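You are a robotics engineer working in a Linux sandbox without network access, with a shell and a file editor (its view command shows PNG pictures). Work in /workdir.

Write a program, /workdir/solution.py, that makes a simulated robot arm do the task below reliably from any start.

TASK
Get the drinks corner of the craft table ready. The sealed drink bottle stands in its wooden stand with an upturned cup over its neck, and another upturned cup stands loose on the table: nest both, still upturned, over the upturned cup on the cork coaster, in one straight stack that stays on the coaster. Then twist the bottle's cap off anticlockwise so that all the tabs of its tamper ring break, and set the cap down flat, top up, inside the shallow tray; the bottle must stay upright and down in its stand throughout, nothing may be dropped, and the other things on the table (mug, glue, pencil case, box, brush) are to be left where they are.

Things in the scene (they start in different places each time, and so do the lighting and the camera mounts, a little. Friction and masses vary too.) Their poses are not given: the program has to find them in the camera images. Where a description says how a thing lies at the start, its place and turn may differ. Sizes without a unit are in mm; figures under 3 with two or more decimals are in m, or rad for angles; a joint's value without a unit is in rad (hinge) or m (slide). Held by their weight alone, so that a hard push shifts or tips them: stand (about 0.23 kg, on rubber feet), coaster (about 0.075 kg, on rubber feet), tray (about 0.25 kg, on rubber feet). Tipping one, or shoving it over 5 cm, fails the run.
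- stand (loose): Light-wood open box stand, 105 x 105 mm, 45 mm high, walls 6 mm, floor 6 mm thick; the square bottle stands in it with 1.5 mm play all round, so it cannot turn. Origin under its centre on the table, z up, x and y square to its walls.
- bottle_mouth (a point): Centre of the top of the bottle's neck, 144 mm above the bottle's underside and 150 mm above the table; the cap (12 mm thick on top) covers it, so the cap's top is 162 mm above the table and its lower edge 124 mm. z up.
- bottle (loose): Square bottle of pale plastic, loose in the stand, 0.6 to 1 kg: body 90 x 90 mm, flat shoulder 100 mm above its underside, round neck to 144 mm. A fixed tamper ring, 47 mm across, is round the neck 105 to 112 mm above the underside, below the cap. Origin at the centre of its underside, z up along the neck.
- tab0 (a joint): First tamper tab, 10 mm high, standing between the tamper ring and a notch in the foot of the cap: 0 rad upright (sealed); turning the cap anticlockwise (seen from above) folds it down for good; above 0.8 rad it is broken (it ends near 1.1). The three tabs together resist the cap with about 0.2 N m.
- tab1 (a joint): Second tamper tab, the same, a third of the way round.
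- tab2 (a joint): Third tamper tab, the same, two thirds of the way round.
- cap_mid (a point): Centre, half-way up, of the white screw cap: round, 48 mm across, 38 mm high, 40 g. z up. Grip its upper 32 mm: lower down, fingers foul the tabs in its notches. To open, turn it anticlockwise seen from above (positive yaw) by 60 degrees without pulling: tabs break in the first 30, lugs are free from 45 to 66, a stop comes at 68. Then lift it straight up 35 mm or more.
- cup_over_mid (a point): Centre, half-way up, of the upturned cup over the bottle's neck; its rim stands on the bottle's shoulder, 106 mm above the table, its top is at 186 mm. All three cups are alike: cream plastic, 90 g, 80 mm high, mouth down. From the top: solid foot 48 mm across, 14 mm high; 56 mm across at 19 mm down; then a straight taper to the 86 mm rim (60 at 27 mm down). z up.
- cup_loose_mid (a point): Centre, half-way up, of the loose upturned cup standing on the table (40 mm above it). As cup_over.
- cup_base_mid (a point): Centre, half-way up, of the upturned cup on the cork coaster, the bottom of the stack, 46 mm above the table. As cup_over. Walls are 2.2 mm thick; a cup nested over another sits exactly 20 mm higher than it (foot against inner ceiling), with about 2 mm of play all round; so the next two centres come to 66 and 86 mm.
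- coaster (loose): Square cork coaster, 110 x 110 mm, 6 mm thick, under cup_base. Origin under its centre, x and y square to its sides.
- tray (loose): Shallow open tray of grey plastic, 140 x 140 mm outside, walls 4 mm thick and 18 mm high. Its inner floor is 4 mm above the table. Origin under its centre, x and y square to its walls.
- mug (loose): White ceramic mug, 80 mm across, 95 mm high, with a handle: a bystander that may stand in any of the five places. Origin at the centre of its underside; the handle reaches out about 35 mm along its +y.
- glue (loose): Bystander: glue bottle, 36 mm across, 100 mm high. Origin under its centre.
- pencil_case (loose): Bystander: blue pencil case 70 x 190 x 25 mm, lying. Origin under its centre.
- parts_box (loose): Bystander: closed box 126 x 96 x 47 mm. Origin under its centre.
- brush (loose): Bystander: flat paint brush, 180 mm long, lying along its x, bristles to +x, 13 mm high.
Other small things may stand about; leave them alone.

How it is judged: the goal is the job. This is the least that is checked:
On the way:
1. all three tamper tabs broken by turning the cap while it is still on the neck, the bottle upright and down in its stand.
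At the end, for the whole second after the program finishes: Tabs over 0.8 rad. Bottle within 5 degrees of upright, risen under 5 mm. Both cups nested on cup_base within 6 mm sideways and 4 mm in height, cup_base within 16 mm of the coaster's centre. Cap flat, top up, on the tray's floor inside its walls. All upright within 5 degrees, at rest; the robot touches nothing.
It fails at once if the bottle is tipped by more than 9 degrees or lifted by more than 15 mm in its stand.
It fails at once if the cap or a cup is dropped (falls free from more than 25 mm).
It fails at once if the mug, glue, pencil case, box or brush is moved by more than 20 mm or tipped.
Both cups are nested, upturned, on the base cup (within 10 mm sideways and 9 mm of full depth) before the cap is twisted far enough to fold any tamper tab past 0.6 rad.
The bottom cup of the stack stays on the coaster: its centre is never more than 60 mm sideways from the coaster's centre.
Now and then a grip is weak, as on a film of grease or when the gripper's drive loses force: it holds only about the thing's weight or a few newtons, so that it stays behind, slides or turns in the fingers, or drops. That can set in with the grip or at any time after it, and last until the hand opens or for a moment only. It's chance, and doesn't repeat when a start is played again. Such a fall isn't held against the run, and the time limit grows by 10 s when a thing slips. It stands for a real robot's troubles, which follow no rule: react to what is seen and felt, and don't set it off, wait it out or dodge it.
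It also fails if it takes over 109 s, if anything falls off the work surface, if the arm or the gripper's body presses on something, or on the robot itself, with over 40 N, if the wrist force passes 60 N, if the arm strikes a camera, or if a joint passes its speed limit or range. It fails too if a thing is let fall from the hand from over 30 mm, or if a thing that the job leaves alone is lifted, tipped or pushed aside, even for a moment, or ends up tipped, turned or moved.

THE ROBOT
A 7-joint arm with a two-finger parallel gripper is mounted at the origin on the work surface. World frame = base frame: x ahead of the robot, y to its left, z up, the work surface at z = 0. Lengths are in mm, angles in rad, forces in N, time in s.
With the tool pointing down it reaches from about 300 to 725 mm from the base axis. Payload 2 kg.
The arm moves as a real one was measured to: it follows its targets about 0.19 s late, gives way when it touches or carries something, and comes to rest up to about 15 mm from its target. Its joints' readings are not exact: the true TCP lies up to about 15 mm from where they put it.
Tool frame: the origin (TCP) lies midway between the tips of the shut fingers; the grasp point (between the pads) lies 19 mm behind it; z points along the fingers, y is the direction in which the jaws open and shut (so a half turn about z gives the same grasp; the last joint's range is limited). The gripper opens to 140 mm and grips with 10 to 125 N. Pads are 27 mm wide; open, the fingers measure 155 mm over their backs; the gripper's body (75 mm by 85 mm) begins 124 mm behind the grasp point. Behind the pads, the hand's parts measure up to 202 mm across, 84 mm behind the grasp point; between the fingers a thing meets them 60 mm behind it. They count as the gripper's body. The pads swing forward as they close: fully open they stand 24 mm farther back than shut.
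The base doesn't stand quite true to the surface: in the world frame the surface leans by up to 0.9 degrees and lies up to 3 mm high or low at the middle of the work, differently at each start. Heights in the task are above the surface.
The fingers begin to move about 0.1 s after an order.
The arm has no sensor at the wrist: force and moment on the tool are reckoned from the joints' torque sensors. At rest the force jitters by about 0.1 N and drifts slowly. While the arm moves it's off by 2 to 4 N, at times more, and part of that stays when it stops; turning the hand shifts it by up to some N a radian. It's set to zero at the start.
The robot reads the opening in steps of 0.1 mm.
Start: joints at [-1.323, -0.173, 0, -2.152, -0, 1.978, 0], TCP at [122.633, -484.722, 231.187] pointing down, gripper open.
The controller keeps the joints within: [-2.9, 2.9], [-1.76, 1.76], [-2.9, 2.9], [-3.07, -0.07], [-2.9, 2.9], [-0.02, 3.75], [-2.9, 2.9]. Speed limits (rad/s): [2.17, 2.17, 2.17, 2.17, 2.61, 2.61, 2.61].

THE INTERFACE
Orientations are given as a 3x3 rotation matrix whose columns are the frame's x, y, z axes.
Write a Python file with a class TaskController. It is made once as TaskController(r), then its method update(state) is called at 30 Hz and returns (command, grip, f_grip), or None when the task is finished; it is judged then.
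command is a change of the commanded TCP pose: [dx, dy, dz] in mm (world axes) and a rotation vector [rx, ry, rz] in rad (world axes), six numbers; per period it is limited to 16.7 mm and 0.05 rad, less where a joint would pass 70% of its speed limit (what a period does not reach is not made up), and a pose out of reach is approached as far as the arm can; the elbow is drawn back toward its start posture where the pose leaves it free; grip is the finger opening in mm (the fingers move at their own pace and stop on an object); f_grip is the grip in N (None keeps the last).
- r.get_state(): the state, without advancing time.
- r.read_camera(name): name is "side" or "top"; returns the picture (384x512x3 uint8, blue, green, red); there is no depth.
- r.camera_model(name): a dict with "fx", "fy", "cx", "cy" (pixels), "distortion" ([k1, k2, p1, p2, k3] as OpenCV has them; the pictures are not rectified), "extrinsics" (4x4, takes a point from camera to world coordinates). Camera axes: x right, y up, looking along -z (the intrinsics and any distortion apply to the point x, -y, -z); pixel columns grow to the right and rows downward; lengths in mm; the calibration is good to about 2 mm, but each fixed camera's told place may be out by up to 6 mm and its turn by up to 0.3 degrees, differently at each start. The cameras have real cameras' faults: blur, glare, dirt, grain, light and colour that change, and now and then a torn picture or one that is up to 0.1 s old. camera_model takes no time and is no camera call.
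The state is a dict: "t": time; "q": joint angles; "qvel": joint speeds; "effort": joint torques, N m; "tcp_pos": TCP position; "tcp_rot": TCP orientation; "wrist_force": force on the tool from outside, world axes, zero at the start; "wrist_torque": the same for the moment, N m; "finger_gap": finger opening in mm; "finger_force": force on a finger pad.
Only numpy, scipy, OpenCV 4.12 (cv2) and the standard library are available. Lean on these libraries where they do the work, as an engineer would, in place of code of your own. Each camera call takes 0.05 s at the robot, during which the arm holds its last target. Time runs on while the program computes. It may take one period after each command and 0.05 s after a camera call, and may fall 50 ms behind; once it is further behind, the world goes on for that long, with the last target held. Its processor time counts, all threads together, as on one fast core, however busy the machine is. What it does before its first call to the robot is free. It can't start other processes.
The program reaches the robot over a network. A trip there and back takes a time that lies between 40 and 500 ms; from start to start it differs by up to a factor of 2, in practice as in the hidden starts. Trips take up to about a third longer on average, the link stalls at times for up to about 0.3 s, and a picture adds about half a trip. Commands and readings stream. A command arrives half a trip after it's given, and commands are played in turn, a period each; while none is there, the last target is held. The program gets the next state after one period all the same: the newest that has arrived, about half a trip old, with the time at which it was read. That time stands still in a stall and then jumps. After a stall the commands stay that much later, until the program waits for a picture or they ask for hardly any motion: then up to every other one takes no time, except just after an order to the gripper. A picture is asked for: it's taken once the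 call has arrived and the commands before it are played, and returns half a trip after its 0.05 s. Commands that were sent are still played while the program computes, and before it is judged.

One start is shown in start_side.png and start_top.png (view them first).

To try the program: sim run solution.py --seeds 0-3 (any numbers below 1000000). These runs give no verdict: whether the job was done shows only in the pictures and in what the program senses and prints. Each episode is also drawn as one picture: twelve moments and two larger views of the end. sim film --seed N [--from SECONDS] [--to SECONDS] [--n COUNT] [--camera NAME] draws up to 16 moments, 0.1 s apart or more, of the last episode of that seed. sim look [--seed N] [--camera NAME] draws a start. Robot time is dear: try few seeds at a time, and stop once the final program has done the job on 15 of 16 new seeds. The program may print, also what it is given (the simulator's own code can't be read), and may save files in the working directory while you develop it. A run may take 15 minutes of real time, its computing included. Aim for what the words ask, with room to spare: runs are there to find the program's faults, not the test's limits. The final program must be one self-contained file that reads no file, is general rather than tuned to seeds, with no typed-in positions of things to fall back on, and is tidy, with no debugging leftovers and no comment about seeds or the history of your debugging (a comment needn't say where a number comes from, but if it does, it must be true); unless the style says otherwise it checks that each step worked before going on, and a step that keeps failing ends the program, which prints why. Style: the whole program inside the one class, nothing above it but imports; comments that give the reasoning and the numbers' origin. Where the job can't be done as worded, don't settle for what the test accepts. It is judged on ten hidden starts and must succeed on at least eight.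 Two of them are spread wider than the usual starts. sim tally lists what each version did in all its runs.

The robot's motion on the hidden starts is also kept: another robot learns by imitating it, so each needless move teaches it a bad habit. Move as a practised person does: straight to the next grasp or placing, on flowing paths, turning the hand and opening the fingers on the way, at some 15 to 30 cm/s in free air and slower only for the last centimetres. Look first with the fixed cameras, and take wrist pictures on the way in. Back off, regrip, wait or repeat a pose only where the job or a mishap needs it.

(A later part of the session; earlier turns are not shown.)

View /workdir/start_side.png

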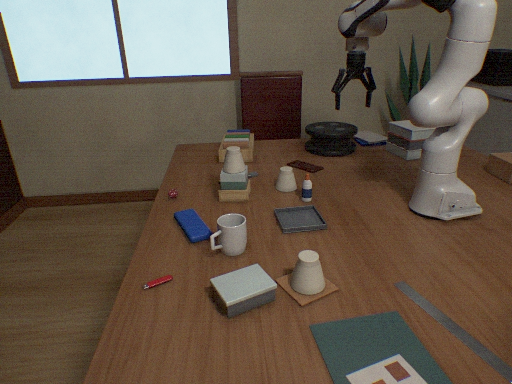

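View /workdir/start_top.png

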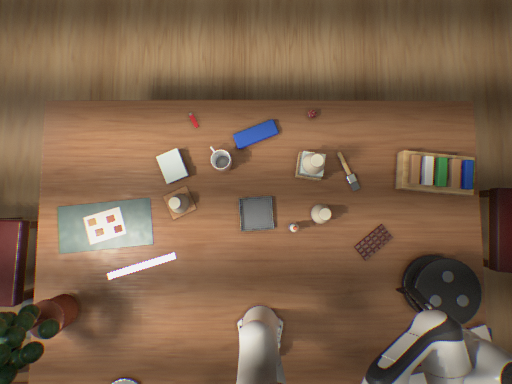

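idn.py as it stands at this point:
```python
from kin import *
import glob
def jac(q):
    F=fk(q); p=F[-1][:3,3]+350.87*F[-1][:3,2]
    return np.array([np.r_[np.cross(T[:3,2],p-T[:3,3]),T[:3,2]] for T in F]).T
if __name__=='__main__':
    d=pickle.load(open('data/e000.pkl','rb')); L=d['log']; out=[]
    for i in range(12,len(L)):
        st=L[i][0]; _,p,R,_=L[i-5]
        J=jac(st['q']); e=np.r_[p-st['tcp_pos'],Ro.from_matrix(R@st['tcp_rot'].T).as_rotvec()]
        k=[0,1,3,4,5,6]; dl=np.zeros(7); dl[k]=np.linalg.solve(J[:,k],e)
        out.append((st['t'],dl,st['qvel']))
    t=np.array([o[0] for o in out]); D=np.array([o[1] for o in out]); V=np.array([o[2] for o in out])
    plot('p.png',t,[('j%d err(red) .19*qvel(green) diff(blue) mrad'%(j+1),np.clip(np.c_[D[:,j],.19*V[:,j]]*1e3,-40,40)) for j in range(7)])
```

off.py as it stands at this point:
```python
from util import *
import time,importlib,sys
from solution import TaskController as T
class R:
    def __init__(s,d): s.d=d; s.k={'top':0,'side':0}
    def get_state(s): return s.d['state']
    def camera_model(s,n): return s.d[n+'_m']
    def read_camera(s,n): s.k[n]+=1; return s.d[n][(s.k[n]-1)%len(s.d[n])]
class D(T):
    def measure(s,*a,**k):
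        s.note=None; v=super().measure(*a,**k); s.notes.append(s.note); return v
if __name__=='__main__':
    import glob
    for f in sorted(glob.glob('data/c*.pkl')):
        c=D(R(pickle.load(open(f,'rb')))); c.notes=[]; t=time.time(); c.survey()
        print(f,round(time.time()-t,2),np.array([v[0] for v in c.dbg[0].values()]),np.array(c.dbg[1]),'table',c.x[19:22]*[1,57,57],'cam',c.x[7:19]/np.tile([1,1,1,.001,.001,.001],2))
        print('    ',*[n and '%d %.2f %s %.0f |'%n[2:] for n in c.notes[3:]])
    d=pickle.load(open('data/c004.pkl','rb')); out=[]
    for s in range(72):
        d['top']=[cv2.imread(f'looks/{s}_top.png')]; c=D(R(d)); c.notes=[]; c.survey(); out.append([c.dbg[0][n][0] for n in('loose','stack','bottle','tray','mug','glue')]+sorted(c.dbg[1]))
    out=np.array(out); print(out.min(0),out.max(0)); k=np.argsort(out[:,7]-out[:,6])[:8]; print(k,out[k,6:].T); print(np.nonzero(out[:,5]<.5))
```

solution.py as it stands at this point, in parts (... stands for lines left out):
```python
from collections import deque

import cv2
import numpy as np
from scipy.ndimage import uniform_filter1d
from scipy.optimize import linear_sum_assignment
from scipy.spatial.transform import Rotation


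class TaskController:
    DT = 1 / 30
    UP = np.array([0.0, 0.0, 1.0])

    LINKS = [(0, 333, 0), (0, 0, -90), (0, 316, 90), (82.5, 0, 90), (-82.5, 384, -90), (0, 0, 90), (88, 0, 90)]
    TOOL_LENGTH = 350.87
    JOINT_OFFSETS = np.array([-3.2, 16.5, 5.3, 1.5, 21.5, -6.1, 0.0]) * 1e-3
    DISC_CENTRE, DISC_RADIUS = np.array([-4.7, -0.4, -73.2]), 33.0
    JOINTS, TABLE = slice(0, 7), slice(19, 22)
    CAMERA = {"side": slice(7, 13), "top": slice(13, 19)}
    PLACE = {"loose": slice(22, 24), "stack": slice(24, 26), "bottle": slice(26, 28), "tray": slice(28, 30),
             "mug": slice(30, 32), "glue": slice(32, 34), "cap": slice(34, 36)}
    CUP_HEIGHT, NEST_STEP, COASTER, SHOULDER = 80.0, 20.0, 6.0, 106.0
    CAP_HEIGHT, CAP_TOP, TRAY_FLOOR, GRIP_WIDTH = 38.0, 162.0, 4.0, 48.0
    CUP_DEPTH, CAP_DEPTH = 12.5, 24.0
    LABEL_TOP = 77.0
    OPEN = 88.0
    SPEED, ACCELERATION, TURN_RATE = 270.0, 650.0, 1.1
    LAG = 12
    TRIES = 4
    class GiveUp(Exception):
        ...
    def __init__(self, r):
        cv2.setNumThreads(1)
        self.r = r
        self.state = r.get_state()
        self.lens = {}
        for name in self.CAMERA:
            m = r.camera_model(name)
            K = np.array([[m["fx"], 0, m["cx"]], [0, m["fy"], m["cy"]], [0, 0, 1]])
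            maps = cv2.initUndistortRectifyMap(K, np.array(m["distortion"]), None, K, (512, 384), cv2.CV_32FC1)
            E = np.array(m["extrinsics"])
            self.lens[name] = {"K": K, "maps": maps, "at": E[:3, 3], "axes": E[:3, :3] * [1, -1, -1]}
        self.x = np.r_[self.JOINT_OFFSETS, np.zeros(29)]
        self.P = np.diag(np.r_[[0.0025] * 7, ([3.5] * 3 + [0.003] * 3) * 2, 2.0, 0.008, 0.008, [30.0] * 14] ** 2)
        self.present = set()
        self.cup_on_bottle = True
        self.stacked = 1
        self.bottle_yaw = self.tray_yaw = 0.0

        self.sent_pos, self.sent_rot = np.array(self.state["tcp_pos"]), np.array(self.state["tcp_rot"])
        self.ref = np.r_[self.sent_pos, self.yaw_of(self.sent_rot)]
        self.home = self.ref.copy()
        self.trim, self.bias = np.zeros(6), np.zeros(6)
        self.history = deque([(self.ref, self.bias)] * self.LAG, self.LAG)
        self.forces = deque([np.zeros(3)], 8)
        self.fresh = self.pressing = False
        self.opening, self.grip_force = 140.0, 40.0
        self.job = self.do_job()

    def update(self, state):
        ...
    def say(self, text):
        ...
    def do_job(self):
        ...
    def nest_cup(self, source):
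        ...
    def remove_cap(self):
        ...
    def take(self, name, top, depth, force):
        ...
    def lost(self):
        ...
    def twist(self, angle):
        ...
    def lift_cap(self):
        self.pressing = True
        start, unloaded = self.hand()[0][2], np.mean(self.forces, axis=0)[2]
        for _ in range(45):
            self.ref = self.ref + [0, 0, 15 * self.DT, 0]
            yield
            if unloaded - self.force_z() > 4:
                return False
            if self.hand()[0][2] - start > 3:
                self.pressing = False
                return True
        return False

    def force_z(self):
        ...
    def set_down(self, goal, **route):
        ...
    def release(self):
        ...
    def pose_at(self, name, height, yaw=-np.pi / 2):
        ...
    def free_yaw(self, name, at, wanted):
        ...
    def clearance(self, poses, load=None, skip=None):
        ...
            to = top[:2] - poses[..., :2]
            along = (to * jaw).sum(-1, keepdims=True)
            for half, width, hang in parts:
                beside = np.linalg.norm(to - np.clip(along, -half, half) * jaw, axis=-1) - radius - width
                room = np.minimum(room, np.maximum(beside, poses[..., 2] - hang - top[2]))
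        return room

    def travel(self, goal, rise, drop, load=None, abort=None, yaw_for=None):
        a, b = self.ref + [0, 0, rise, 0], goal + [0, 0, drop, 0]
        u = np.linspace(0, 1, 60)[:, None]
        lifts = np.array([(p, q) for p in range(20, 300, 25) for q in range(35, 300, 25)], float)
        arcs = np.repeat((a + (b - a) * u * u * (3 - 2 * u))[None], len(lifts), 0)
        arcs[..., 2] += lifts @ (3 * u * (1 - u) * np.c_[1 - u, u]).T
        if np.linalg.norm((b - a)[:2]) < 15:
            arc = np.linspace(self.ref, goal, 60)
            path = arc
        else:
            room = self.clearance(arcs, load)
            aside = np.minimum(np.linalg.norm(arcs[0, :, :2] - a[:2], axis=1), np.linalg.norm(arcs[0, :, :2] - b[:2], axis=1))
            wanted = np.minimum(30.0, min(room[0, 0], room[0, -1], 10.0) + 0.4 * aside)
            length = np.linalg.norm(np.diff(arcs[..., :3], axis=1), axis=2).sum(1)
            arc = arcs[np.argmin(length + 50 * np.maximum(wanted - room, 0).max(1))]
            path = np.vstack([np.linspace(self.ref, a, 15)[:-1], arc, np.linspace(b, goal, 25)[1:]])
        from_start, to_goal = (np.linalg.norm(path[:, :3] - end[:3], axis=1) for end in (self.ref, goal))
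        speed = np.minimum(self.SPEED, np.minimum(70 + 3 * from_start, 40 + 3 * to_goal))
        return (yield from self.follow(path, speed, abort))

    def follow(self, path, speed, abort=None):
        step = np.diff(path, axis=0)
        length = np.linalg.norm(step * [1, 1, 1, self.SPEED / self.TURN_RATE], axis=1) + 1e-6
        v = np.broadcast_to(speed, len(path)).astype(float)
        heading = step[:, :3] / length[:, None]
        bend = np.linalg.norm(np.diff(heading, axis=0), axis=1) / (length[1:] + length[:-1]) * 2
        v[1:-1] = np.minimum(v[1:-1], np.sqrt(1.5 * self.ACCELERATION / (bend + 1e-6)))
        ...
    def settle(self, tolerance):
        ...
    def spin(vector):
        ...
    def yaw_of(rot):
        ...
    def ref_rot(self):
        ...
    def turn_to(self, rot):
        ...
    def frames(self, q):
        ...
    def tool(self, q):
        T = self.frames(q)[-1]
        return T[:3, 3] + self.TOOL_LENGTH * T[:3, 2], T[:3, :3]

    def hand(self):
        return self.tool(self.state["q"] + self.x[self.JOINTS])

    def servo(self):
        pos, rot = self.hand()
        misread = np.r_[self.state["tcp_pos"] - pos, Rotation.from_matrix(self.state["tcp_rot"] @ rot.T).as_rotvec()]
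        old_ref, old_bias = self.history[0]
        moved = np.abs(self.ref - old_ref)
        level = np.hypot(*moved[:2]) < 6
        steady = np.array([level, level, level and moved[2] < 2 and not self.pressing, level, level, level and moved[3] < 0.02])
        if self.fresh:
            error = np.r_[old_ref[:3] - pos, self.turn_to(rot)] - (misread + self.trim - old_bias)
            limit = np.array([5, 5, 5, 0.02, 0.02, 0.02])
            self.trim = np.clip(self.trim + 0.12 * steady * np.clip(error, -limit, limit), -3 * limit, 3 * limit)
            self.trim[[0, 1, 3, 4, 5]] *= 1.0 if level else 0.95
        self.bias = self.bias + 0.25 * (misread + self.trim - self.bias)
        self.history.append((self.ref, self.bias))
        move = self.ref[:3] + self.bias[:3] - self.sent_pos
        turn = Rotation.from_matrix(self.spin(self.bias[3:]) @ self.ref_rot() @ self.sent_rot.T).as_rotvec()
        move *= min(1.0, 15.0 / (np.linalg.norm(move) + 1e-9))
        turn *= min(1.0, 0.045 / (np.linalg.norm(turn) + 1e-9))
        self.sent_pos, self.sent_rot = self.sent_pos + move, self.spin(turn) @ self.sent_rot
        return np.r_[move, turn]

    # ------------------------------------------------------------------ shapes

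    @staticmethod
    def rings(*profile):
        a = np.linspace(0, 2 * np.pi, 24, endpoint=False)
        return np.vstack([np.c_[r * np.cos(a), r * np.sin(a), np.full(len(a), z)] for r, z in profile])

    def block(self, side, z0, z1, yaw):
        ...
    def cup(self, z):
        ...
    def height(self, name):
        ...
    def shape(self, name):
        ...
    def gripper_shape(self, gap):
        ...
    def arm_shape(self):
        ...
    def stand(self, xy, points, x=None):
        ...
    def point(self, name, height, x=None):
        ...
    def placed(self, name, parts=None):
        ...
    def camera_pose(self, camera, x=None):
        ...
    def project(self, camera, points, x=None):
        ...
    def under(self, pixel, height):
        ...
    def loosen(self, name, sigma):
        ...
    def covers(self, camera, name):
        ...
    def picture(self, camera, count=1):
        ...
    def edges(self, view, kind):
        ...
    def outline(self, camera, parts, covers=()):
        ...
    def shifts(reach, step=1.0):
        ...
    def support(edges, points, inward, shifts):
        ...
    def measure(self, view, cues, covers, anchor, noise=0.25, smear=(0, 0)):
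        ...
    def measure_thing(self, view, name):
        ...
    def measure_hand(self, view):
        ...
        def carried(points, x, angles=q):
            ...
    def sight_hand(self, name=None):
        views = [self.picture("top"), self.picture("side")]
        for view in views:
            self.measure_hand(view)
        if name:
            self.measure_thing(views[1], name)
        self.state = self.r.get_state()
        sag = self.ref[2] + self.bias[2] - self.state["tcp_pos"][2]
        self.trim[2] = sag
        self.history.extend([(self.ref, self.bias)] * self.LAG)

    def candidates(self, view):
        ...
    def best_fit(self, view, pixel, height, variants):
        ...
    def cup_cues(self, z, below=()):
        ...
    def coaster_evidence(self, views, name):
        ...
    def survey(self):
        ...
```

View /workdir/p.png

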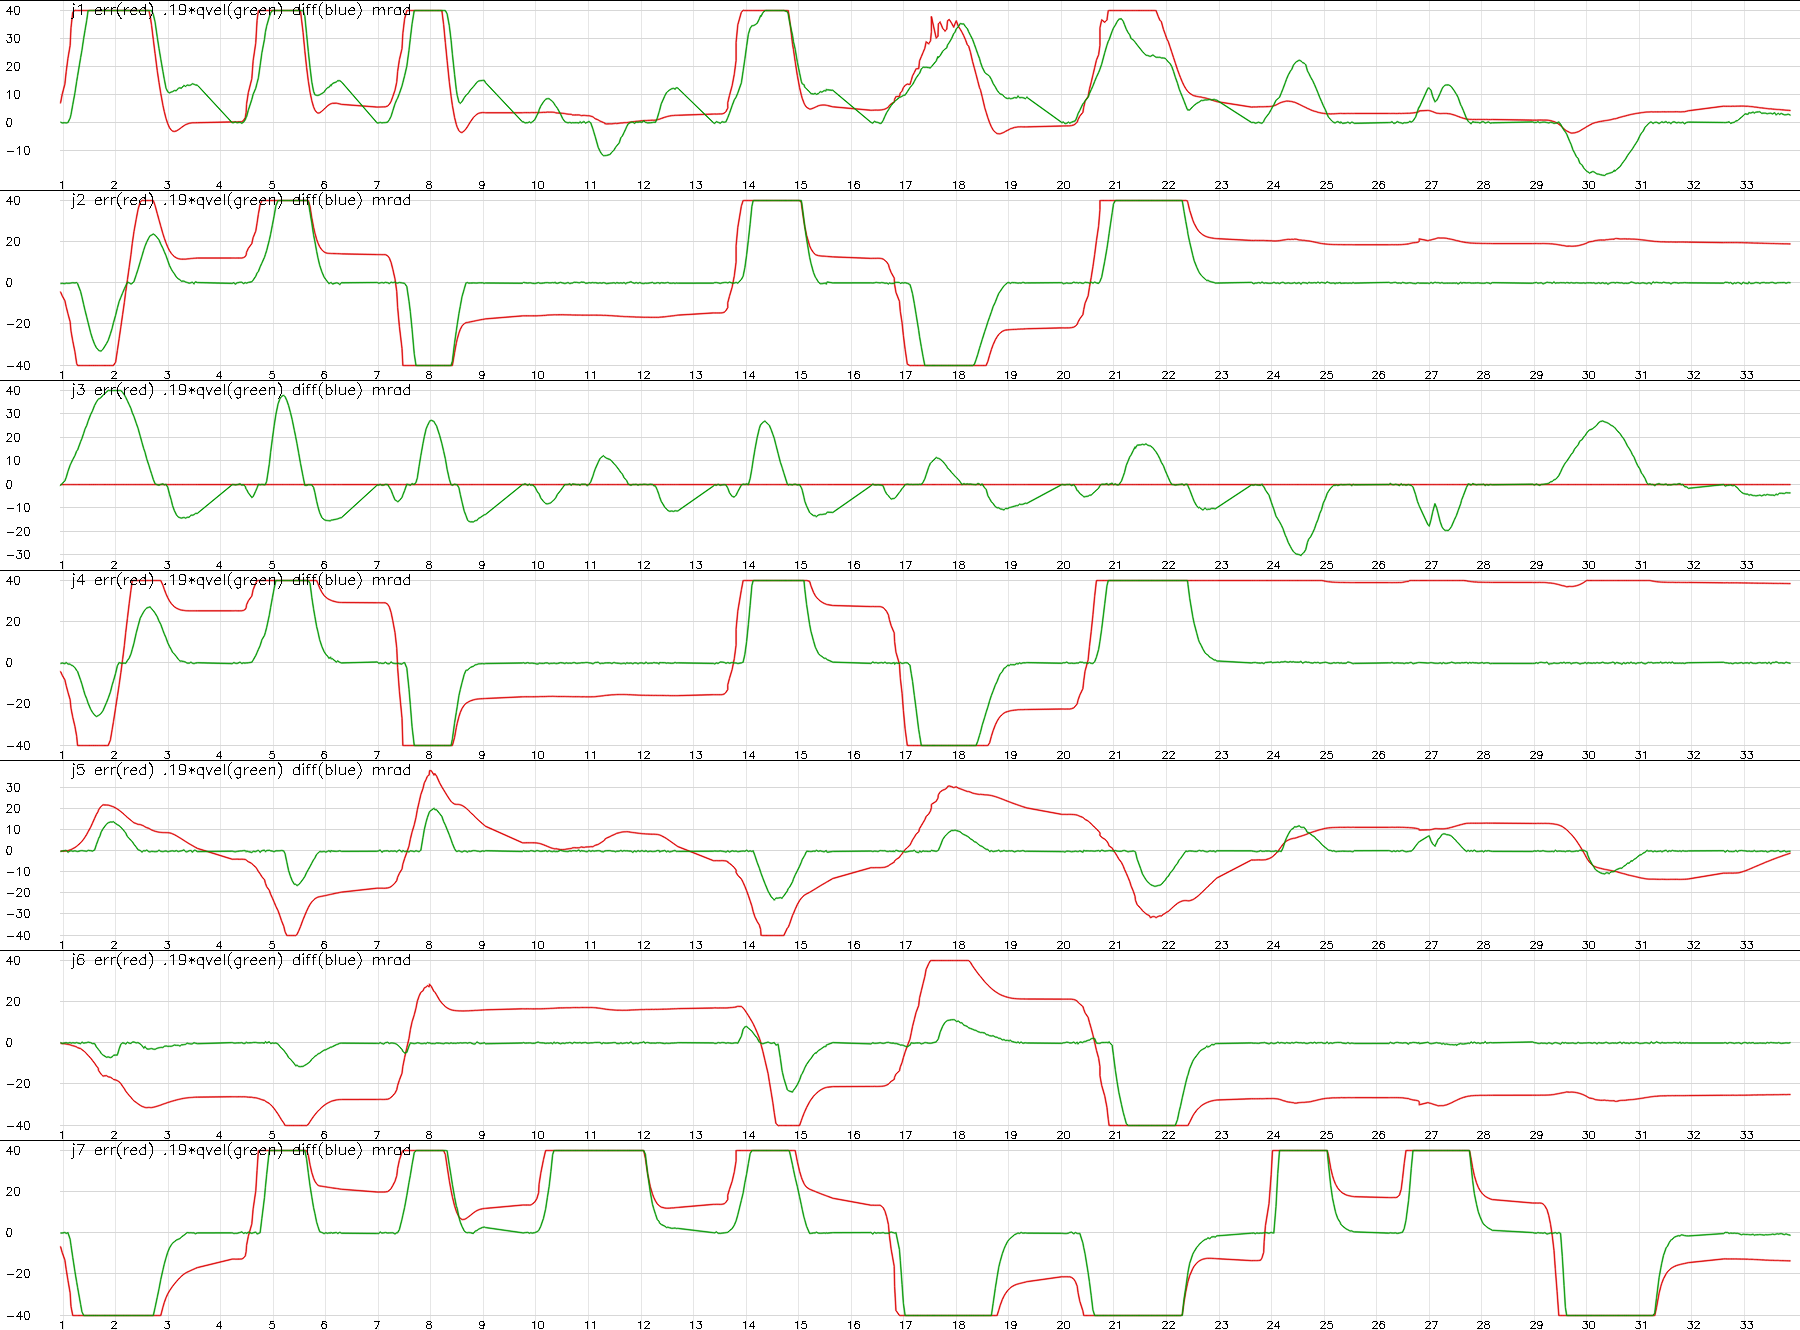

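```bash
cd /workdir; cat > idn2.py <<'E'
from idn import *
from scipy.optimize import least_squares
S=[]
for f in sorted(glob.glob('data/e*.pkl')):
    d=pickle.load(open(f,'rb')); L=d['log']; T=np.array([l[0]['t'] for l in L]); Q=np.array([l[0]['q'] for l in L])
    for n,im,st in d['pics'][2:]:
        if n!='side' or (S and np.abs(S[-1][3]-st['q']).max()<.1): continue
        i=np.searchsorted(T,st['t']-.01)-1; _,p,R,_=L[i]
        J=jac(st['q']); e=np.r_[p-st['tcp_pos'],Ro.from_matrix(R@st['tcp_rot'].T).as_rotvec()]
        k=[0,1,3,4,5,6]; dl=np.zeros(7); dl[k]=np.linalg.solve(J[:,k],e)
        sg=np.zeros(7)
        for j in range(7):
            m=np.nonzero(np.abs(Q[:i,j]-st['q'][j])>.006)[0]
            sg[j]=np.sign(st['q'][j]-Q[m[-1],j]) if len(m) else 0
        J[:3]/=1000; e[:3]/=1000
        if st['tcp_pos'][1]<400 or abs(st['t']-23.3)<.2: S.append((J,e,dl,st['q'],sg,f))
for Kx,Kr in((750,15),(400,15)):
  print()
  for J,e,dl,q,sg,f in S: print(f,sg,J.T@(e*np.r_[[Kx]*3,[Kr]*3])+np.array([40,30,50,25,35,25,10])*dl,e*1000)
E
python3 idn2.py
```

```text

data/e000.pkl [ 1.  1. -1.  1.  1. -1. -1.] [ 0.23 -0.83  0.17  1.86 -0.2  -0.52 -0.37] [ 0.19 -0.16  3.72  6.81 10.99 15.52]
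data/e000.pkl [ 1.  1. -1.  1. -1. -1.  1.] [-0.75 -1.08 -0.98  2.14 -1.21 -0.38  0.33] [  0.34  -2.11   3.64 -10.37  15.14  -8.43]
data/e000.pkl [ 1. -1. -1. -1.  1. -1.  1.] [ 0.8  -1.05  0.57  0.3   0.83  0.78  0.32] [  0.28   2.45   1.     1.85 -15.88 -12.43]
data/e000.pkl [ 1. -1. -1. -1.  1. -1.  1.] [-0.12 -1.03 -0.23  0.37 -0.18  0.91  0.29] [  0.74  -0.2    0.85  -5.51 -15.86 -10.22]
data/e000.pkl [ 1.  1. -1.  1. -1. -1.  1.] [ 0.02 -1.51 -0.12  2.6  -0.38  0.2   0.25] [ 2.02  0.51  3.88 -7.8   3.35 -7.67]
data/e000.pkl [ 1. -1. -1. -1.  1.  1. -1.] [ 1.81 -1.67  1.74  0.54  1.75  1.01 -0.43] [ -2.09   3.86   2.03  23.04 -10.03  13.99]
data/e000.pkl [ 1.  1. -1.  1. -1. -1. -1.] [ 1.06 -0.76  0.78  2.14  0.05 -0.29 -0.39] [-0.01  1.56  2.91 -7.07  2.3  16.97]
data/e001.pkl [ 1.  1. -1.  1.  1.  0.  1.] [-0.24 -0.98 -0.39  2.17 -0.45 -0.23  0.33] [  0.57  -0.91   3.94   2.21  11.56 -10.01]
data/e001.pkl [ 1.  1. -1.  1. -1. -1.  1.] [-0.36 -1.33 -0.46  2.48 -0.63  0.02  0.26] [ 1.58 -1.23  3.72 -4.87  8.37 -7.98]
data/e001.pkl [ 1. -1. -1. -1.  1.  1. -1.] [ 1.51 -1.44  1.36  0.51  1.38  0.96 -0.66] [  0.21   3.44   1.64  12.22 -19.67  23.1 ]
data/e001.pkl [ 1.  1. -1.  1. -1. -1.  1.] [ 0.18 -1.33 -0.05  3.1  -0.33  0.55  0.65] [  3.28   1.58   3.58  -9.21   2.84 -22.07]
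data/e001.pkl [ 1. -1. -1. -1.  1.  1.  1.] [ 2.   -1.7   1.72  1.52  2.32  1.86  0.57] [ -0.82   6.66   1.95  23.77 -14.79 -24.69]
data/e002.pkl [ 1.  1. -1.  1.  1.  0.  1.] [-0.28 -0.99 -0.43  2.17 -0.48 -0.23  0.33] [ 0.5  -0.99  3.96  2.03 11.67 -9.99]
data/e002.pkl [ 1.  1. -1.  1. -1. -1.  1.] [-0.27 -1.28 -0.39  2.49 -0.63  0.04  0.23] [ 1.71 -1.15  3.63 -4.98  8.51 -6.51]
data/e002.pkl [ 1. -1. -1. -1.  1.  1. -1.] [ 1.5  -1.44  1.36  0.51  1.37  0.96 -0.67] [  0.22   3.42   1.63  12.19 -19.68  23.31]
data/e002.pkl [ 1.  1. -1.  1. -1. -1.  1.] [ 0.17 -1.35 -0.05  3.09 -0.34  0.53  0.65] [  3.24   1.55   3.61  -9.25   2.83 -22.06]
data/e002.pkl [ 1. -1. -1. -1.  1.  1.  1.] [ 2.04 -1.69  1.75  1.52  2.33  1.87  0.57] [ -0.84   6.73   1.94  23.81 -14.8  -24.55]
data/e003.pkl [ 1.  1. -1.  1.  1.  0.  1.] [-0.19 -0.97 -0.35  2.16 -0.42 -0.24  0.33] [ 0.61 -0.82  3.92  2.31 11.54 -9.97]
data/e003.pkl [ 1.  1. -1.  1. -1. -1.  1.] [-0.23 -1.33 -0.35  2.46 -0.59  0.    0.25] [ 1.57 -1.    3.73 -4.92  8.48 -7.4 ]
data/e003.pkl [ 1. -1. -1. -1.  1.  1. -1.] [ 1.54 -1.43  1.38  0.5   1.39  0.96 -0.67] [  0.21   3.5    1.6   12.27 -19.64  23.44]
data/e003.pkl [ 1.  1. -1.  1. -1. -1.  1.] [ 0.2  -1.3  -0.04  3.1  -0.35  0.55  0.64] [  3.32   1.61   3.52  -9.51   2.79 -21.88]
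data/e003.pkl [ 1. -1. -1. -1.  1.  1.  1.] [ 2.08 -1.7   1.78  1.51  2.35  1.86  0.57] [ -0.92   6.79   1.95  23.84 -14.88 -24.38]

data/e000.pkl [ 1.  1. -1.  1.  1. -1. -1.] [ 0.23 -0.18  0.2   1.2  -0.2  -0.67 -0.37] [ 0.19 -0.16  3.72  6.81 10.99 15.52]
data/e000.pkl [ 1.  1. -1.  1. -1. -1.  1.] [-0.35 -0.32 -0.58  1.4  -1.01 -0.6   0.33] [  0.34  -2.11   3.64 -10.37  15.14  -8.43]
data/e000.pkl [ 1. -1. -1. -1.  1. -1.  1.] [ 0.4  -0.9   0.21  0.08  0.57  0.72  0.32] [  0.28   2.45   1.     1.85 -15.88 -12.43]
data/e000.pkl [ 1. -1. -1. -1.  1. -1.  1.] [-0.08 -0.87 -0.18  0.12 -0.16  0.79  0.29] [  0.74  -0.2    0.85  -5.51 -15.86 -10.22]
data/e000.pkl [ 1.  1. -1.  1. -1. -1.  1.] [ 0.04 -0.6  -0.13  1.67 -0.37 -0.18  0.25] [ 2.02  0.51  3.88 -7.8   3.35 -7.67]
data/e000.pkl [ 1. -1. -1. -1.  1.  1. -1.] [ 1.04 -1.33  1.01  0.17  1.29  0.93 -0.43] [ -2.09   3.86   2.03  23.04 -10.03  13.99]
data/e000.pkl [ 1.  1. -1.  1. -1. -1. -1.] [ 0.79 -0.07  0.51  1.57 -0.08 -0.52 -0.39] [-0.01  1.56  2.91 -7.07  2.3  16.97]
data/e001.pkl [ 1.  1. -1.  1.  1.  0.  1.] [-0.15 -0.29 -0.27  1.37 -0.41 -0.48  0.33] [  0.57  -0.91   3.94   2.21  11.56 -10.01]
data/e001.pkl [ 1.  1. -1.  1. -1. -1.  1.] [-0.16 -0.49 -0.31  1.6  -0.53 -0.31  0.26] [ 1.58 -1.23  3.72 -4.87  8.37 -7.98]
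data/e001.pkl [ 1. -1. -1. -1.  1.  1. -1.] [ 0.94 -1.19  0.86  0.18  1.03  0.88 -0.66] [  0.21   3.44   1.64  12.22 -19.67  23.1 ]
data/e001.pkl [ 1.  1. -1.  1. -1. -1.  1.] [ 0.08 -0.44 -0.19  2.01 -0.38 -0.01  0.65] [  3.28   1.58   3.58  -9.21   2.84 -22.07]
data/e001.pkl [ 1. -1. -1. -1.  1.  1.  1.] [ 0.95 -1.32  0.73  0.76  1.68  1.47  0.57] [ -0.82   6.66   1.95  23.77 -14.79 -24.69]
data/e002.pkl [ 1.  1. -1.  1.  1.  0.  1.] [-0.18 -0.3  -0.29  1.37 -0.43 -0.48  0.33] [ 0.5  -0.99  3.96  2.03 11.67 -9.99]
data/e002.pkl [ 1.  1. -1.  1. -1. -1.  1.] [-0.1  -0.46 -0.26  1.61 -0.54 -0.31  0.23] [ 1.71 -1.15  3.63 -4.98  8.51 -6.51]
data/e002.pkl [ 1. -1. -1. -1.  1.  1. -1.] [ 0.94 -1.19  0.86  0.18  1.02  0.89 -0.67] [  0.22   3.42   1.63  12.19 -19.68  23.31]
data/e002.pkl [ 1.  1. -1.  1. -1. -1.  1.] [ 0.07 -0.45 -0.19  2.01 -0.38 -0.02  0.65] [  3.24   1.55   3.61  -9.25   2.83 -22.06]
data/e002.pkl [ 1. -1. -1. -1.  1.  1.  1.] [ 0.97 -1.31  0.74  0.76  1.69  1.47  0.57] [ -0.84   6.73   1.94  23.81 -14.8  -24.55]
data/e003.pkl [ 1.  1. -1.  1.  1.  0.  1.] [-0.13 -0.28 -0.25  1.36 -0.39 -0.48  0.33] [ 0.61 -0.82  3.92  2.31 11.54 -9.97]
data/e003.pkl [ 1.  1. -1.  1. -1. -1.  1.] [-0.08 -0.49 -0.25  1.59 -0.51 -0.33  0.25] [ 1.57 -1.    3.73 -4.92  8.48 -7.4 ]
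data/e003.pkl [ 1. -1. -1. -1.  1.  1. -1.] [ 0.96 -1.18  0.87  0.17  1.03  0.88 -0.67] [  0.21   3.5    1.6   12.27 -19.64  23.44]
data/e003.pkl [ 1.  1. -1.  1. -1. -1.  1.] [ 0.09 -0.43 -0.18  2.01 -0.39 -0.01  0.64] [  3.32   1.61   3.52  -9.51   2.79 -21.88]
data/e003.pkl [ 1. -1. -1. -1.  1.  1.  1.] [ 1.   -1.32  0.76  0.75  1.7   1.47  0.57] [ -0.92   6.79   1.95  23.84 -14.88 -24.38]
```

```bash
cd /workdir; cat > arm.py <<'E'
from idn import *
from scipy.optimize import least_squares
Q0=np.array([-1.323,-0.173,0,-2.152,0,1.978,0])
KQ=np.array([40,30,50,25,35,25,10.]); DQ=np.array([4,6,5,5,3,2,1.]); SC=np.r_[[1e-3]*3,[1]*3]
def tool(q):
    T=fk(q)[-1]; return T[:3,3]+350.87*T[:3,2],T[:3,:3]
class Arm:
    # par: f(7), weight, Kx, Kr, damp scale, cmd lag, null rate, x-moment
    def __init__(s,par,q=Q0): s.par=par; s.q=q.copy(); s.qd=Q0.copy(); s.qf=Q0.copy(); s.v=np.zeros(7); s.ext=np.zeros(6)
    def step(s,p,R):
        par=s.par
        for k in range(2):
            pp,RR=tool(s.qd); J=jac(s.qd)*SC[:,None]; Ji=np.linalg.pinv(J)
            s.qd=s.qd+Ji@(np.r_[p-pp,cv2.Rodrigues(R@RR.T)[0].ravel()]*SC)+(k==0)*par[12]*(np.eye(7)-Ji@J)@((Q0-s.qd)*[0,0,1,0,0,0,0])
        J=jac(s.q)*SC[:,None]; h=1/60
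        K=J.T@np.diag([par[8]]*3+[par[9]]*3)@J+np.diag(KQ); D=par[10]*(J.T@np.diag([37]*3+[2]*3)@J+np.diag(DQ))+h*K
        for k in range(2):
            s.qf+=(s.qd-s.qf)*h/(h+par[11]); b=K@(s.qf-s.q)+J.T@(np.r_[0,0,-par[7],0,0,0]+s.ext)
            for it in range(8):
                for j in range(7):
                    r=b[j]-D[j]@s.v+D[j,j]*s.v[j]; s.v[j]=np.sign(r)*max(abs(r)-par[j],0)/D[j,j]
            s.q=s.q+h*s.v
PAR=np.array([.4,.4,.4,.7,.5,.65,.33,1.8,400,15,1,.05,.03])
if __name__=='__main__':
    d=pickle.load(open('data/e000.pkl','rb')); L=d['log'][:620]
    T=np.array([l[0]['t'] for l in L]); Q=np.array([l[0]['q'] for l in L]); V=np.array([l[0]['qvel'] for l in L])
    # command i is played about one trip after state i was read
    tc=np.zeros(len(L)); 
    for i in range(len(L)): tc[i]=T[i]+.17 if i==0 or T[i]-T[i-1]>.4 else tc[i-1]+1/30
    tt=np.arange(.5,T[-1],1/30); idx=np.clip(np.searchsorted(tc,tt+1e-3),0,len(L)-1)
    TP=[tool(q) for q in Q]; sp=np.array([np.linalg.norm(jac(q)[:3]@v) for q,v in zip(Q,V)]); w=1/(1+sp/15+np.abs(V[:,6])*5)
    def run(par):
        a=Arm(par,Q[0]); a.qd=Q[0].copy(); a.qf=Q[0].copy(); o=[]
        for i in idx: a.step(L[i][1],L[i][2]); o.append(a.q)
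        o=np.array(o); q=np.column_stack([np.interp(T,tt+1/30,c) for c in o.T]); E=[]
        for qq,(p,R),q0 in zip(q,TP,Q):
            pp,RR=tool(qq); E.append(np.r_[pp-p,cv2.Rodrigues(RR@R.T)[0].ravel()*200,(qq[2]-q0[2])*20])
        return np.array(E)
    r=least_squares(lambda z:np.r_[(run(PAR*np.exp(z))*w[:,None]).ravel(),z*3],np.zeros(13)+.01,diff_step=1,loss='soft_l1',max_nfev=10,jac=lambda z:np.column_stack([(f(z+.03*e)-f0)/.03 for f in [lambda z:np.r_[(run(PAR*np.exp(z))*w[:,None]).ravel(),z*3]] for f0 in [f(z)] for e in np.eye(13)]))
    par=PAR*np.exp(r.x); print(list(par.round(3))); E=run(par); print(np.sqrt((E[sp<5]**2).mean(0)))
    plot('p.png',T,[('pos',np.clip(E[:,:3],-5,5)),('rot',np.clip(E[:,3:6],-5,5)),('q3',E[:,6])])
E
time OMP_NUM_THREADS=1 python3 arm.py
```

```text
[np.float64(0.664), np.float64(0.542), np.float64(0.308), np.float64(0.595), np.float64(1.121), np.float64(0.668), np.float64(0.345), np.float64(1.009), np.float64(250.051), np.float64(12.073), np.float64(0.642), np.float64(0.101), np.float64(0.021)]
[0.82 1.96 0.36 0.71 0.38 1.61 0.26]

real	2m1.460s
user	2m1.354s
sys	0m0.068s
```

```bash
cd /workdir; python3 - <<'E'
s=open('solution.py').read()
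a=s.index("    def servo(self):"); b=s.index("    # ------------------------------------------------------------------ shapes")
s=s[:a]+'''    def misread(self):
        pos, rot = self.hand()
        return np.r_[self.state["tcp_pos"] - pos, Rotation.from_matrix(self.state["tcp_rot"] @ rot.T).as_rotvec()]

    def friction_lead(self, change):
        frames = self.frames(self.state["q"])
        J = np.array([np.r_[np.cross(T[:3, 2], self.state["tcp_pos"] - T[:3, 3]), T[:3, 2]] for T in frames[:2] + frames[3:]]).T
        self.sliding = np.clip(self.sliding + np.linalg.solve(J, change) / self.FLIP, -1, 1)
        stiffness = J.T @ np.diag(self.TOOL_STIFFNESS) @ J + np.diag(self.JOINT_STIFFNESS)
        return J @ np.linalg.solve(stiffness, self.FRICTION * self.sliding + J[2] * self.WEIGHT)

    def servo(self):
        pos, rot = self.hand()
        old_ref, old_bias = self.history[0]
        last_ref, last_bias = self.history[-1]
        moved = np.abs(self.ref - old_ref)
        level = np.hypot(*moved[:2]) < 6
        steady = np.array([level, level, level and moved[2] < 2, level, level, level and moved[3] < 0.02])
        wanted = self.misread() + self.trim
        if self.fresh and not self.touching:
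            error = np.r_[old_ref[:3] - pos, self.turn_to(rot)] - (wanted - old_bias)
            limit = np.array([5, 5, 5, 0.02, 0.02, 0.02])
            error = np.clip(error - np.clip(error, -self.DEAD * limit, self.DEAD * limit), -limit, limit)
            self.trim = np.clip(self.trim + self.GAIN * steady * error, -3 * limit, 3 * limit) * (1.0 if level else 0.97)
        self.bias = self.bias + 0.3 * (wanted - self.bias)
        self.history.append((self.ref, self.bias))
        step = self.ref - last_ref
        self.lead += 0.4 * (self.friction_lead(np.r_[step[:3], 0, 0, step[3]] + self.bias - last_bias) - self.lead)
        offset = self.bias + self.lead
        move = self.ref[:3] + offset[:3] - self.sent_pos
        turn = Rotation.from_matrix(self.spin(offset[3:]) @ self.ref_rot() @ self.sent_rot.T).as_rotvec()
        move *= min(1.0, 15.0 / (np.linalg.norm(move) + 1e-9))
        turn *= min(1.0, 0.045 / (np.linalg.norm(turn) + 1e-9))
        self.sent_pos, self.sent_rot = self.sent_pos + move, self.spin(turn) @ self.sent_rot
        return np.r_[move, turn]

'''+s[b:]
s=s.replace("    LAG = 12\n","""    LAG = 12
    FRICTION = np.array([0.6, 0.54, 0.6, 0.8, 0.67, 0.34])
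    JOINT_STIFFNESS = np.array([40, 30, 25, 35, 25, 10.0])
    TOOL_STIFFNESS = np.array([250e-6] * 3 + [12.0] * 3)
    WEIGHT = 1.0e-3
    FLIP = 0.002
    DEAD = 0.1
    GAIN = 0.12
""")
s=s.replace("self.trim, self.bias = np.zeros(6), np.zeros(6)","self.trim, self.bias, self.lead, self.sliding = np.zeros((4, 6))").replace("self.pressing","self.touching")
a=s.index("        sag = self.ref[2]"); b=s.index("        self.history.extend")
s=s[:a]+'''        self.rest_trim()

    def rest_trim(self):
        pos, rot = self.hand()
        self.trim = np.r_[self.ref[:3] - pos, self.turn_to(rot)] * self.SHOT + self.bias - self.misread()
'''+s[b:]
s=s.replace("    LAG = 12\n","    LAG = 12\n    SHOT = 1.0\n")
a=s.index("    def travel("); b=s.index("        from_start, to_goal")
s=s[:a]+'''    def travel(self, goal, rise, drop, load=None, abort=None, yaw_for=None):
        a, b = self.ref + [0, 0, rise, 0], goal + [0, 0, drop, 0]
        across = np.r_[np.cross(self.UP, (b - a)[:3]), 0]
        if np.linalg.norm(across) < 15:
            path = np.linspace(self.ref, goal, 40)
        else:
            across, up = across / np.linalg.norm(across), np.r_[self.UP, 0]
            controls = np.array([[a, a + p * up, a + (b - a) * lean + p * up + bow * across,
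                                  b - (b - a) * lean + q * up + bow * across, b + q * up, b]
                                 for p in (15, 40, 70, 105, 145, 190, 240) for q in (30, 55, 85, 120, 160, 210)
                                 for bow, lean in ((0, 0.3), (0, 0), (-80, 0.1), (80, 0.1), (-160, 0), (160, 0))])
            blend = lambda count: binom.pmf(np.arange(6), 5, np.linspace(0, 1, count)[:, None])
            arcs = blend(30) @ controls
            room = self.clearance(arcs, load)
            aside = np.minimum(*(np.linalg.norm(arcs[..., :2] - end[:2], axis=2) for end in (a, b)))
            wanted = np.minimum(30.0, min(room[0, 0], room[0, -1], 10.0) + 0.4 * aside)
            radius = np.linalg.norm(arcs[..., :2], axis=2)
            outside = np.maximum(radius - max(690, *radius[0, [0, -1]]), min(330, *radius[0, [0, -1]]) - radius)
            length = np.linalg.norm(np.diff(arcs[..., :3], axis=1), axis=2).sum(1)
            best = np.argmin(length + 50 * np.maximum(np.maximum(wanted - room, outside), 0).max(1))
            path = np.vstack([np.linspace(self.ref, a, 15)[:-1], blend(80) @ controls[best], np.linspace(b, goal, 30)[1:]])
'''+s[b:]
s=s.replace("from scipy.spatial.transform import Rotation","from scipy.spatial.transform import Rotation\nfrom scipy.stats import binom")
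open('solution.py','w').write(s)
E
cat > tune.py <<'E'
from arm import *
import off,sys,time
from collections import deque
from multiprocessing import Pool
PAR=np.array([.664,.542,.308,.595,1.121,.668,.345,1.009,250,12.07,.642,.101,.021])
PAR2=np.array([.5,.4,.4,.7,.7,.65,.33,1.8,400,15,.8,.08,.03])
D0=pickle.load(open('data/c004.pkl','rb'))
def trial(kw,par,seed,stop):
    rng=np.random.default_rng(seed); arm=Arm(par,D0['state']['q']); out=[]
    class C(off.T):
        def do_job(s):
            s.x[26:28]=[0,900]
            for k in range(4):
                g=np.r_[rng.uniform(380,640),rng.uniform(-330,330),rng.choice([70,100,170]),-np.pi/2]
                if stop:
                    yield from s.travel(g+[0,0,27,0],22,6)
                    for i in range(20): s.block_=True; yield
                    s.block_=False; s.rest_trim(); s.history.extend([(s.ref,s.bias)]*s.LAG)
                    g[:3]+=rng.normal(0,1.5,3)
                    yield from s.follow(np.linspace(s.ref,g,20),90.)
                else: yield from s.travel(g,22,40)
                e=[]
                for i in range(30):
                    yield
                    if i in(2,12,20,29): p,R=s.tool(arm.q+s.x[:7]); e.append(np.r_[p-g[:3],np.degrees(s.turn_to(R))])
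                out.append(e)
    for k,v in kw.items(): setattr(C,k,v)
    c=C(off.R(D0)); c.block_=False; n=rng.integers(3,7); sts=deque([D0['state']]*n); p,R=c.sent_pos.copy(),c.sent_rot.copy(); t=0
    while True:
        st=sts.popleft()
        if c.block_: c.state=st; next(c.job); cmd=np.zeros(6)
        else:
            o=c.update(st)
            if o is None: break
            cmd=o[0]
        p=p+cmd[:3]; R=c.spin(cmd[3:])@R; arm.step(p,R); t+=1/30; pp,RR=tool(arm.q)
        sts.append(dict(D0['state'],t=t,q=arm.q.copy(),qvel=arm.v.copy(),tcp_pos=pp,tcp_rot=RR))
    return out
def ev(kw):
    r=str(kw)
    for stop in(1,0):
      for par in(PAR,PAR2):
        E=np.array(sum((trial(kw,par,s,stop) for s in range(4)),[])); r+='\n   stop%d '%stop+' '.join(str(x) for x in np.sqrt((E**2).mean(0))[:,:3])+' tilt %.2f'%np.sqrt((E[:,1,3:5]**2).mean())
    return r
if __name__=='__main__':
    F=off.T.FRICTION
    with Pool(4) as P:
        for r in P.map(ev,eval(sys.argv[1])): print(r)
E
time OMP_NUM_THREADS=1 python3 tune.py "[dict(FRICTION=F*0),{},dict(FRICTION=F*.75),dict(GAIN=.06),dict(GAIN=.2),dict(FLIP=.005),dict(SHOT=.5),dict(GAIN=np.array([.15]*3+[.04]*3),SHOT=np.array([1,1,1,0,0,0]))]"
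```

```text
{'FRICTION': array([0., 0., 0., 0., 0., 0.])}
   stop1 [1.93 1.22 5.03] [1.66 1.07 1.87] [1.39 0.91 0.79] [1.29 0.78 0.93] tilt 0.29
   stop1 [1.71 0.7  3.33] [1.61 0.67 1.09] [1.43 0.65 0.59] [1.32 0.64 0.89] tilt 0.26
   stop0 [1.42 1.42 6.74] [1.26 1.06 3.37] [1.06 0.74 1.55] [0.9  0.62 0.68] tilt 0.40
   stop0 [1.21 0.61 3.94] [0.77 0.59 1.64] [0.71 0.53 0.7 ] [0.7  0.47 0.37] tilt 0.31
{}
   stop1 [1.18 1.77 3.47] [0.72 0.8  0.77] [0.66 1.14 0.4 ] [0.63 0.84 0.6 ] tilt 0.22
   stop1 [1.41 2.36 2.34] [0.59 0.73 0.53] [0.62 1.6  0.46] [0.42 0.89 0.7 ] tilt 0.14
   stop0 [0.96 1.69 3.07] [1.11 1.28 0.51] [0.83 0.81 0.73] [0.75 1.05 1.12] tilt 0.27
   stop0 [0.7  1.49 0.44] [0.54 0.8  1.68] [0.67 0.84 1.39] [0.66 0.77 0.77] tilt 0.27
{'FRICTION': array([0.45, 0.41, 0.45, 0.6 , 0.5 , 0.26])}
   stop1 [1.57 1.41 3.95] [1.08 0.84 1.19] [0.77 0.96 0.38] [0.63 0.91 0.53] tilt 0.18
   stop1 [1.53 1.48 2.67] [1.09 0.44 0.79] [0.68 0.75 0.49] [0.49 0.63 0.54] tilt 0.14
   stop0 [0.95 1.27 4.01] [1.11 1.29 1.22] [0.77 0.57 0.25] [0.71 0.63 0.7 ] tilt 0.29
   stop0 [0.68 1.19 1.1 ] [0.65 0.91 0.83] [0.61 0.34 0.99] [0.55 0.33 0.75] tilt 0.24
{'GAIN': 0.06}
   stop1 [1.21 1.93 3.45] [0.78 1.08 0.74] [0.59 0.95 0.37] [0.56 1.06 0.35] tilt 0.26
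   stop1 [1.47 2.63 2.33] [0.9  0.91 0.5 ] [0.58 0.99 0.31] [0.46 1.22 0.56] tilt 0.14
   stop0 [0.65 1.39 3.07] [0.97 1.54 0.4 ] [0.72 0.98 0.46] [0.59 0.57 0.87] tilt 0.24
   stop0 [0.68 1.43 0.42] [0.6  1.23 1.78] [0.54 0.56 1.79] [0.46 0.6  1.25] tilt 0.26
{'GAIN': 0.2}
   stop1 [1.16 1.63 3.5 ] [0.81 0.87 0.78] [0.72 1.15 0.53] [0.56 0.59 0.84] tilt 0.21
   stop1 [1.34 2.07 2.35] [0.58 1.14 0.57] [0.67 1.49 0.46] [0.38 0.87 0.58] tilt 0.12
   stop0 [1.18 2.04 3.05] [1.17 0.81 0.78] [1.06 1.59 0.84] [0.92 0.89 1.23] tilt 0.29
   stop0 [0.78 1.64 0.46] [0.7  0.78 1.52] [0.85 1.34 1.01] [0.61 0.7  0.67] tilt 0.28
{'FLIP': 0.005}
   stop1 [0.77 0.93 3.37] [0.5  0.86 0.56] [0.41 0.76 0.48] [0.41 0.93 0.67] tilt 0.24
   stop1 [0.71 1.53 2.23] [0.55 0.97 0.27] [0.43 0.57 0.19] [0.37 0.46 0.26] tilt 0.15
   stop0 [0.89 1.55 3.05] [1.19 1.53 0.24] [0.9  0.7  0.73] [0.72 0.45 1.11] tilt 0.24
   stop0 [0.79 1.48 0.48] [0.61 1.08 1.8 ] [0.57 0.51 1.88] [0.6  0.49 1.43] tilt 0.25
{'SHOT': 0.5}
   stop1 [0.8  1.47 3.19] [0.61 0.91 0.46] [0.58 0.81 0.53] [0.55 0.91 0.76] tilt 0.21
   stop1 [1.   2.   1.27] [0.61 0.49 0.63] [0.49 1.19 0.7 ] [0.45 1.19 0.8 ] tilt 0.17
   stop0 [0.96 1.69 3.07] [1.11 1.28 0.51] [0.83 0.81 0.73] [0.75 1.05 1.12] tilt 0.27
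   stop0 [0.7  1.49 0.44] [0.54 0.8  1.68] [0.67 0.84 1.39] [0.66 0.77 0.77] tilt 0.27
{'GAIN': array([0.15, 0.15, 0.15, 0.04, 0.04, 0.04]), 'SHOT': array([1, 1, 1, 0, 0, 0])}
   stop1 [0.96 1.41 3.5 ] [0.47 0.62 0.76] [0.4  0.71 0.44] [0.42 0.53 0.67] tilt 0.19
   stop1 [1.08 2.14 2.34] [0.46 0.66 0.6 ] [0.67 1.3  0.21] [0.51 0.76 0.4 ] tilt 0.28
   stop0 [1.05 1.79 3.03] [1.01 0.79 0.55] [0.9  1.42 0.74] [0.84 1.47 1.05] tilt 0.23
   stop0 [0.75 1.69 0.43] [0.6  0.86 1.66] [0.9  1.28 1.35] [0.7  1.15 0.78] tilt 0.23

real	0m27.995s
user	1m48.590s
sys	0m0.200s
```

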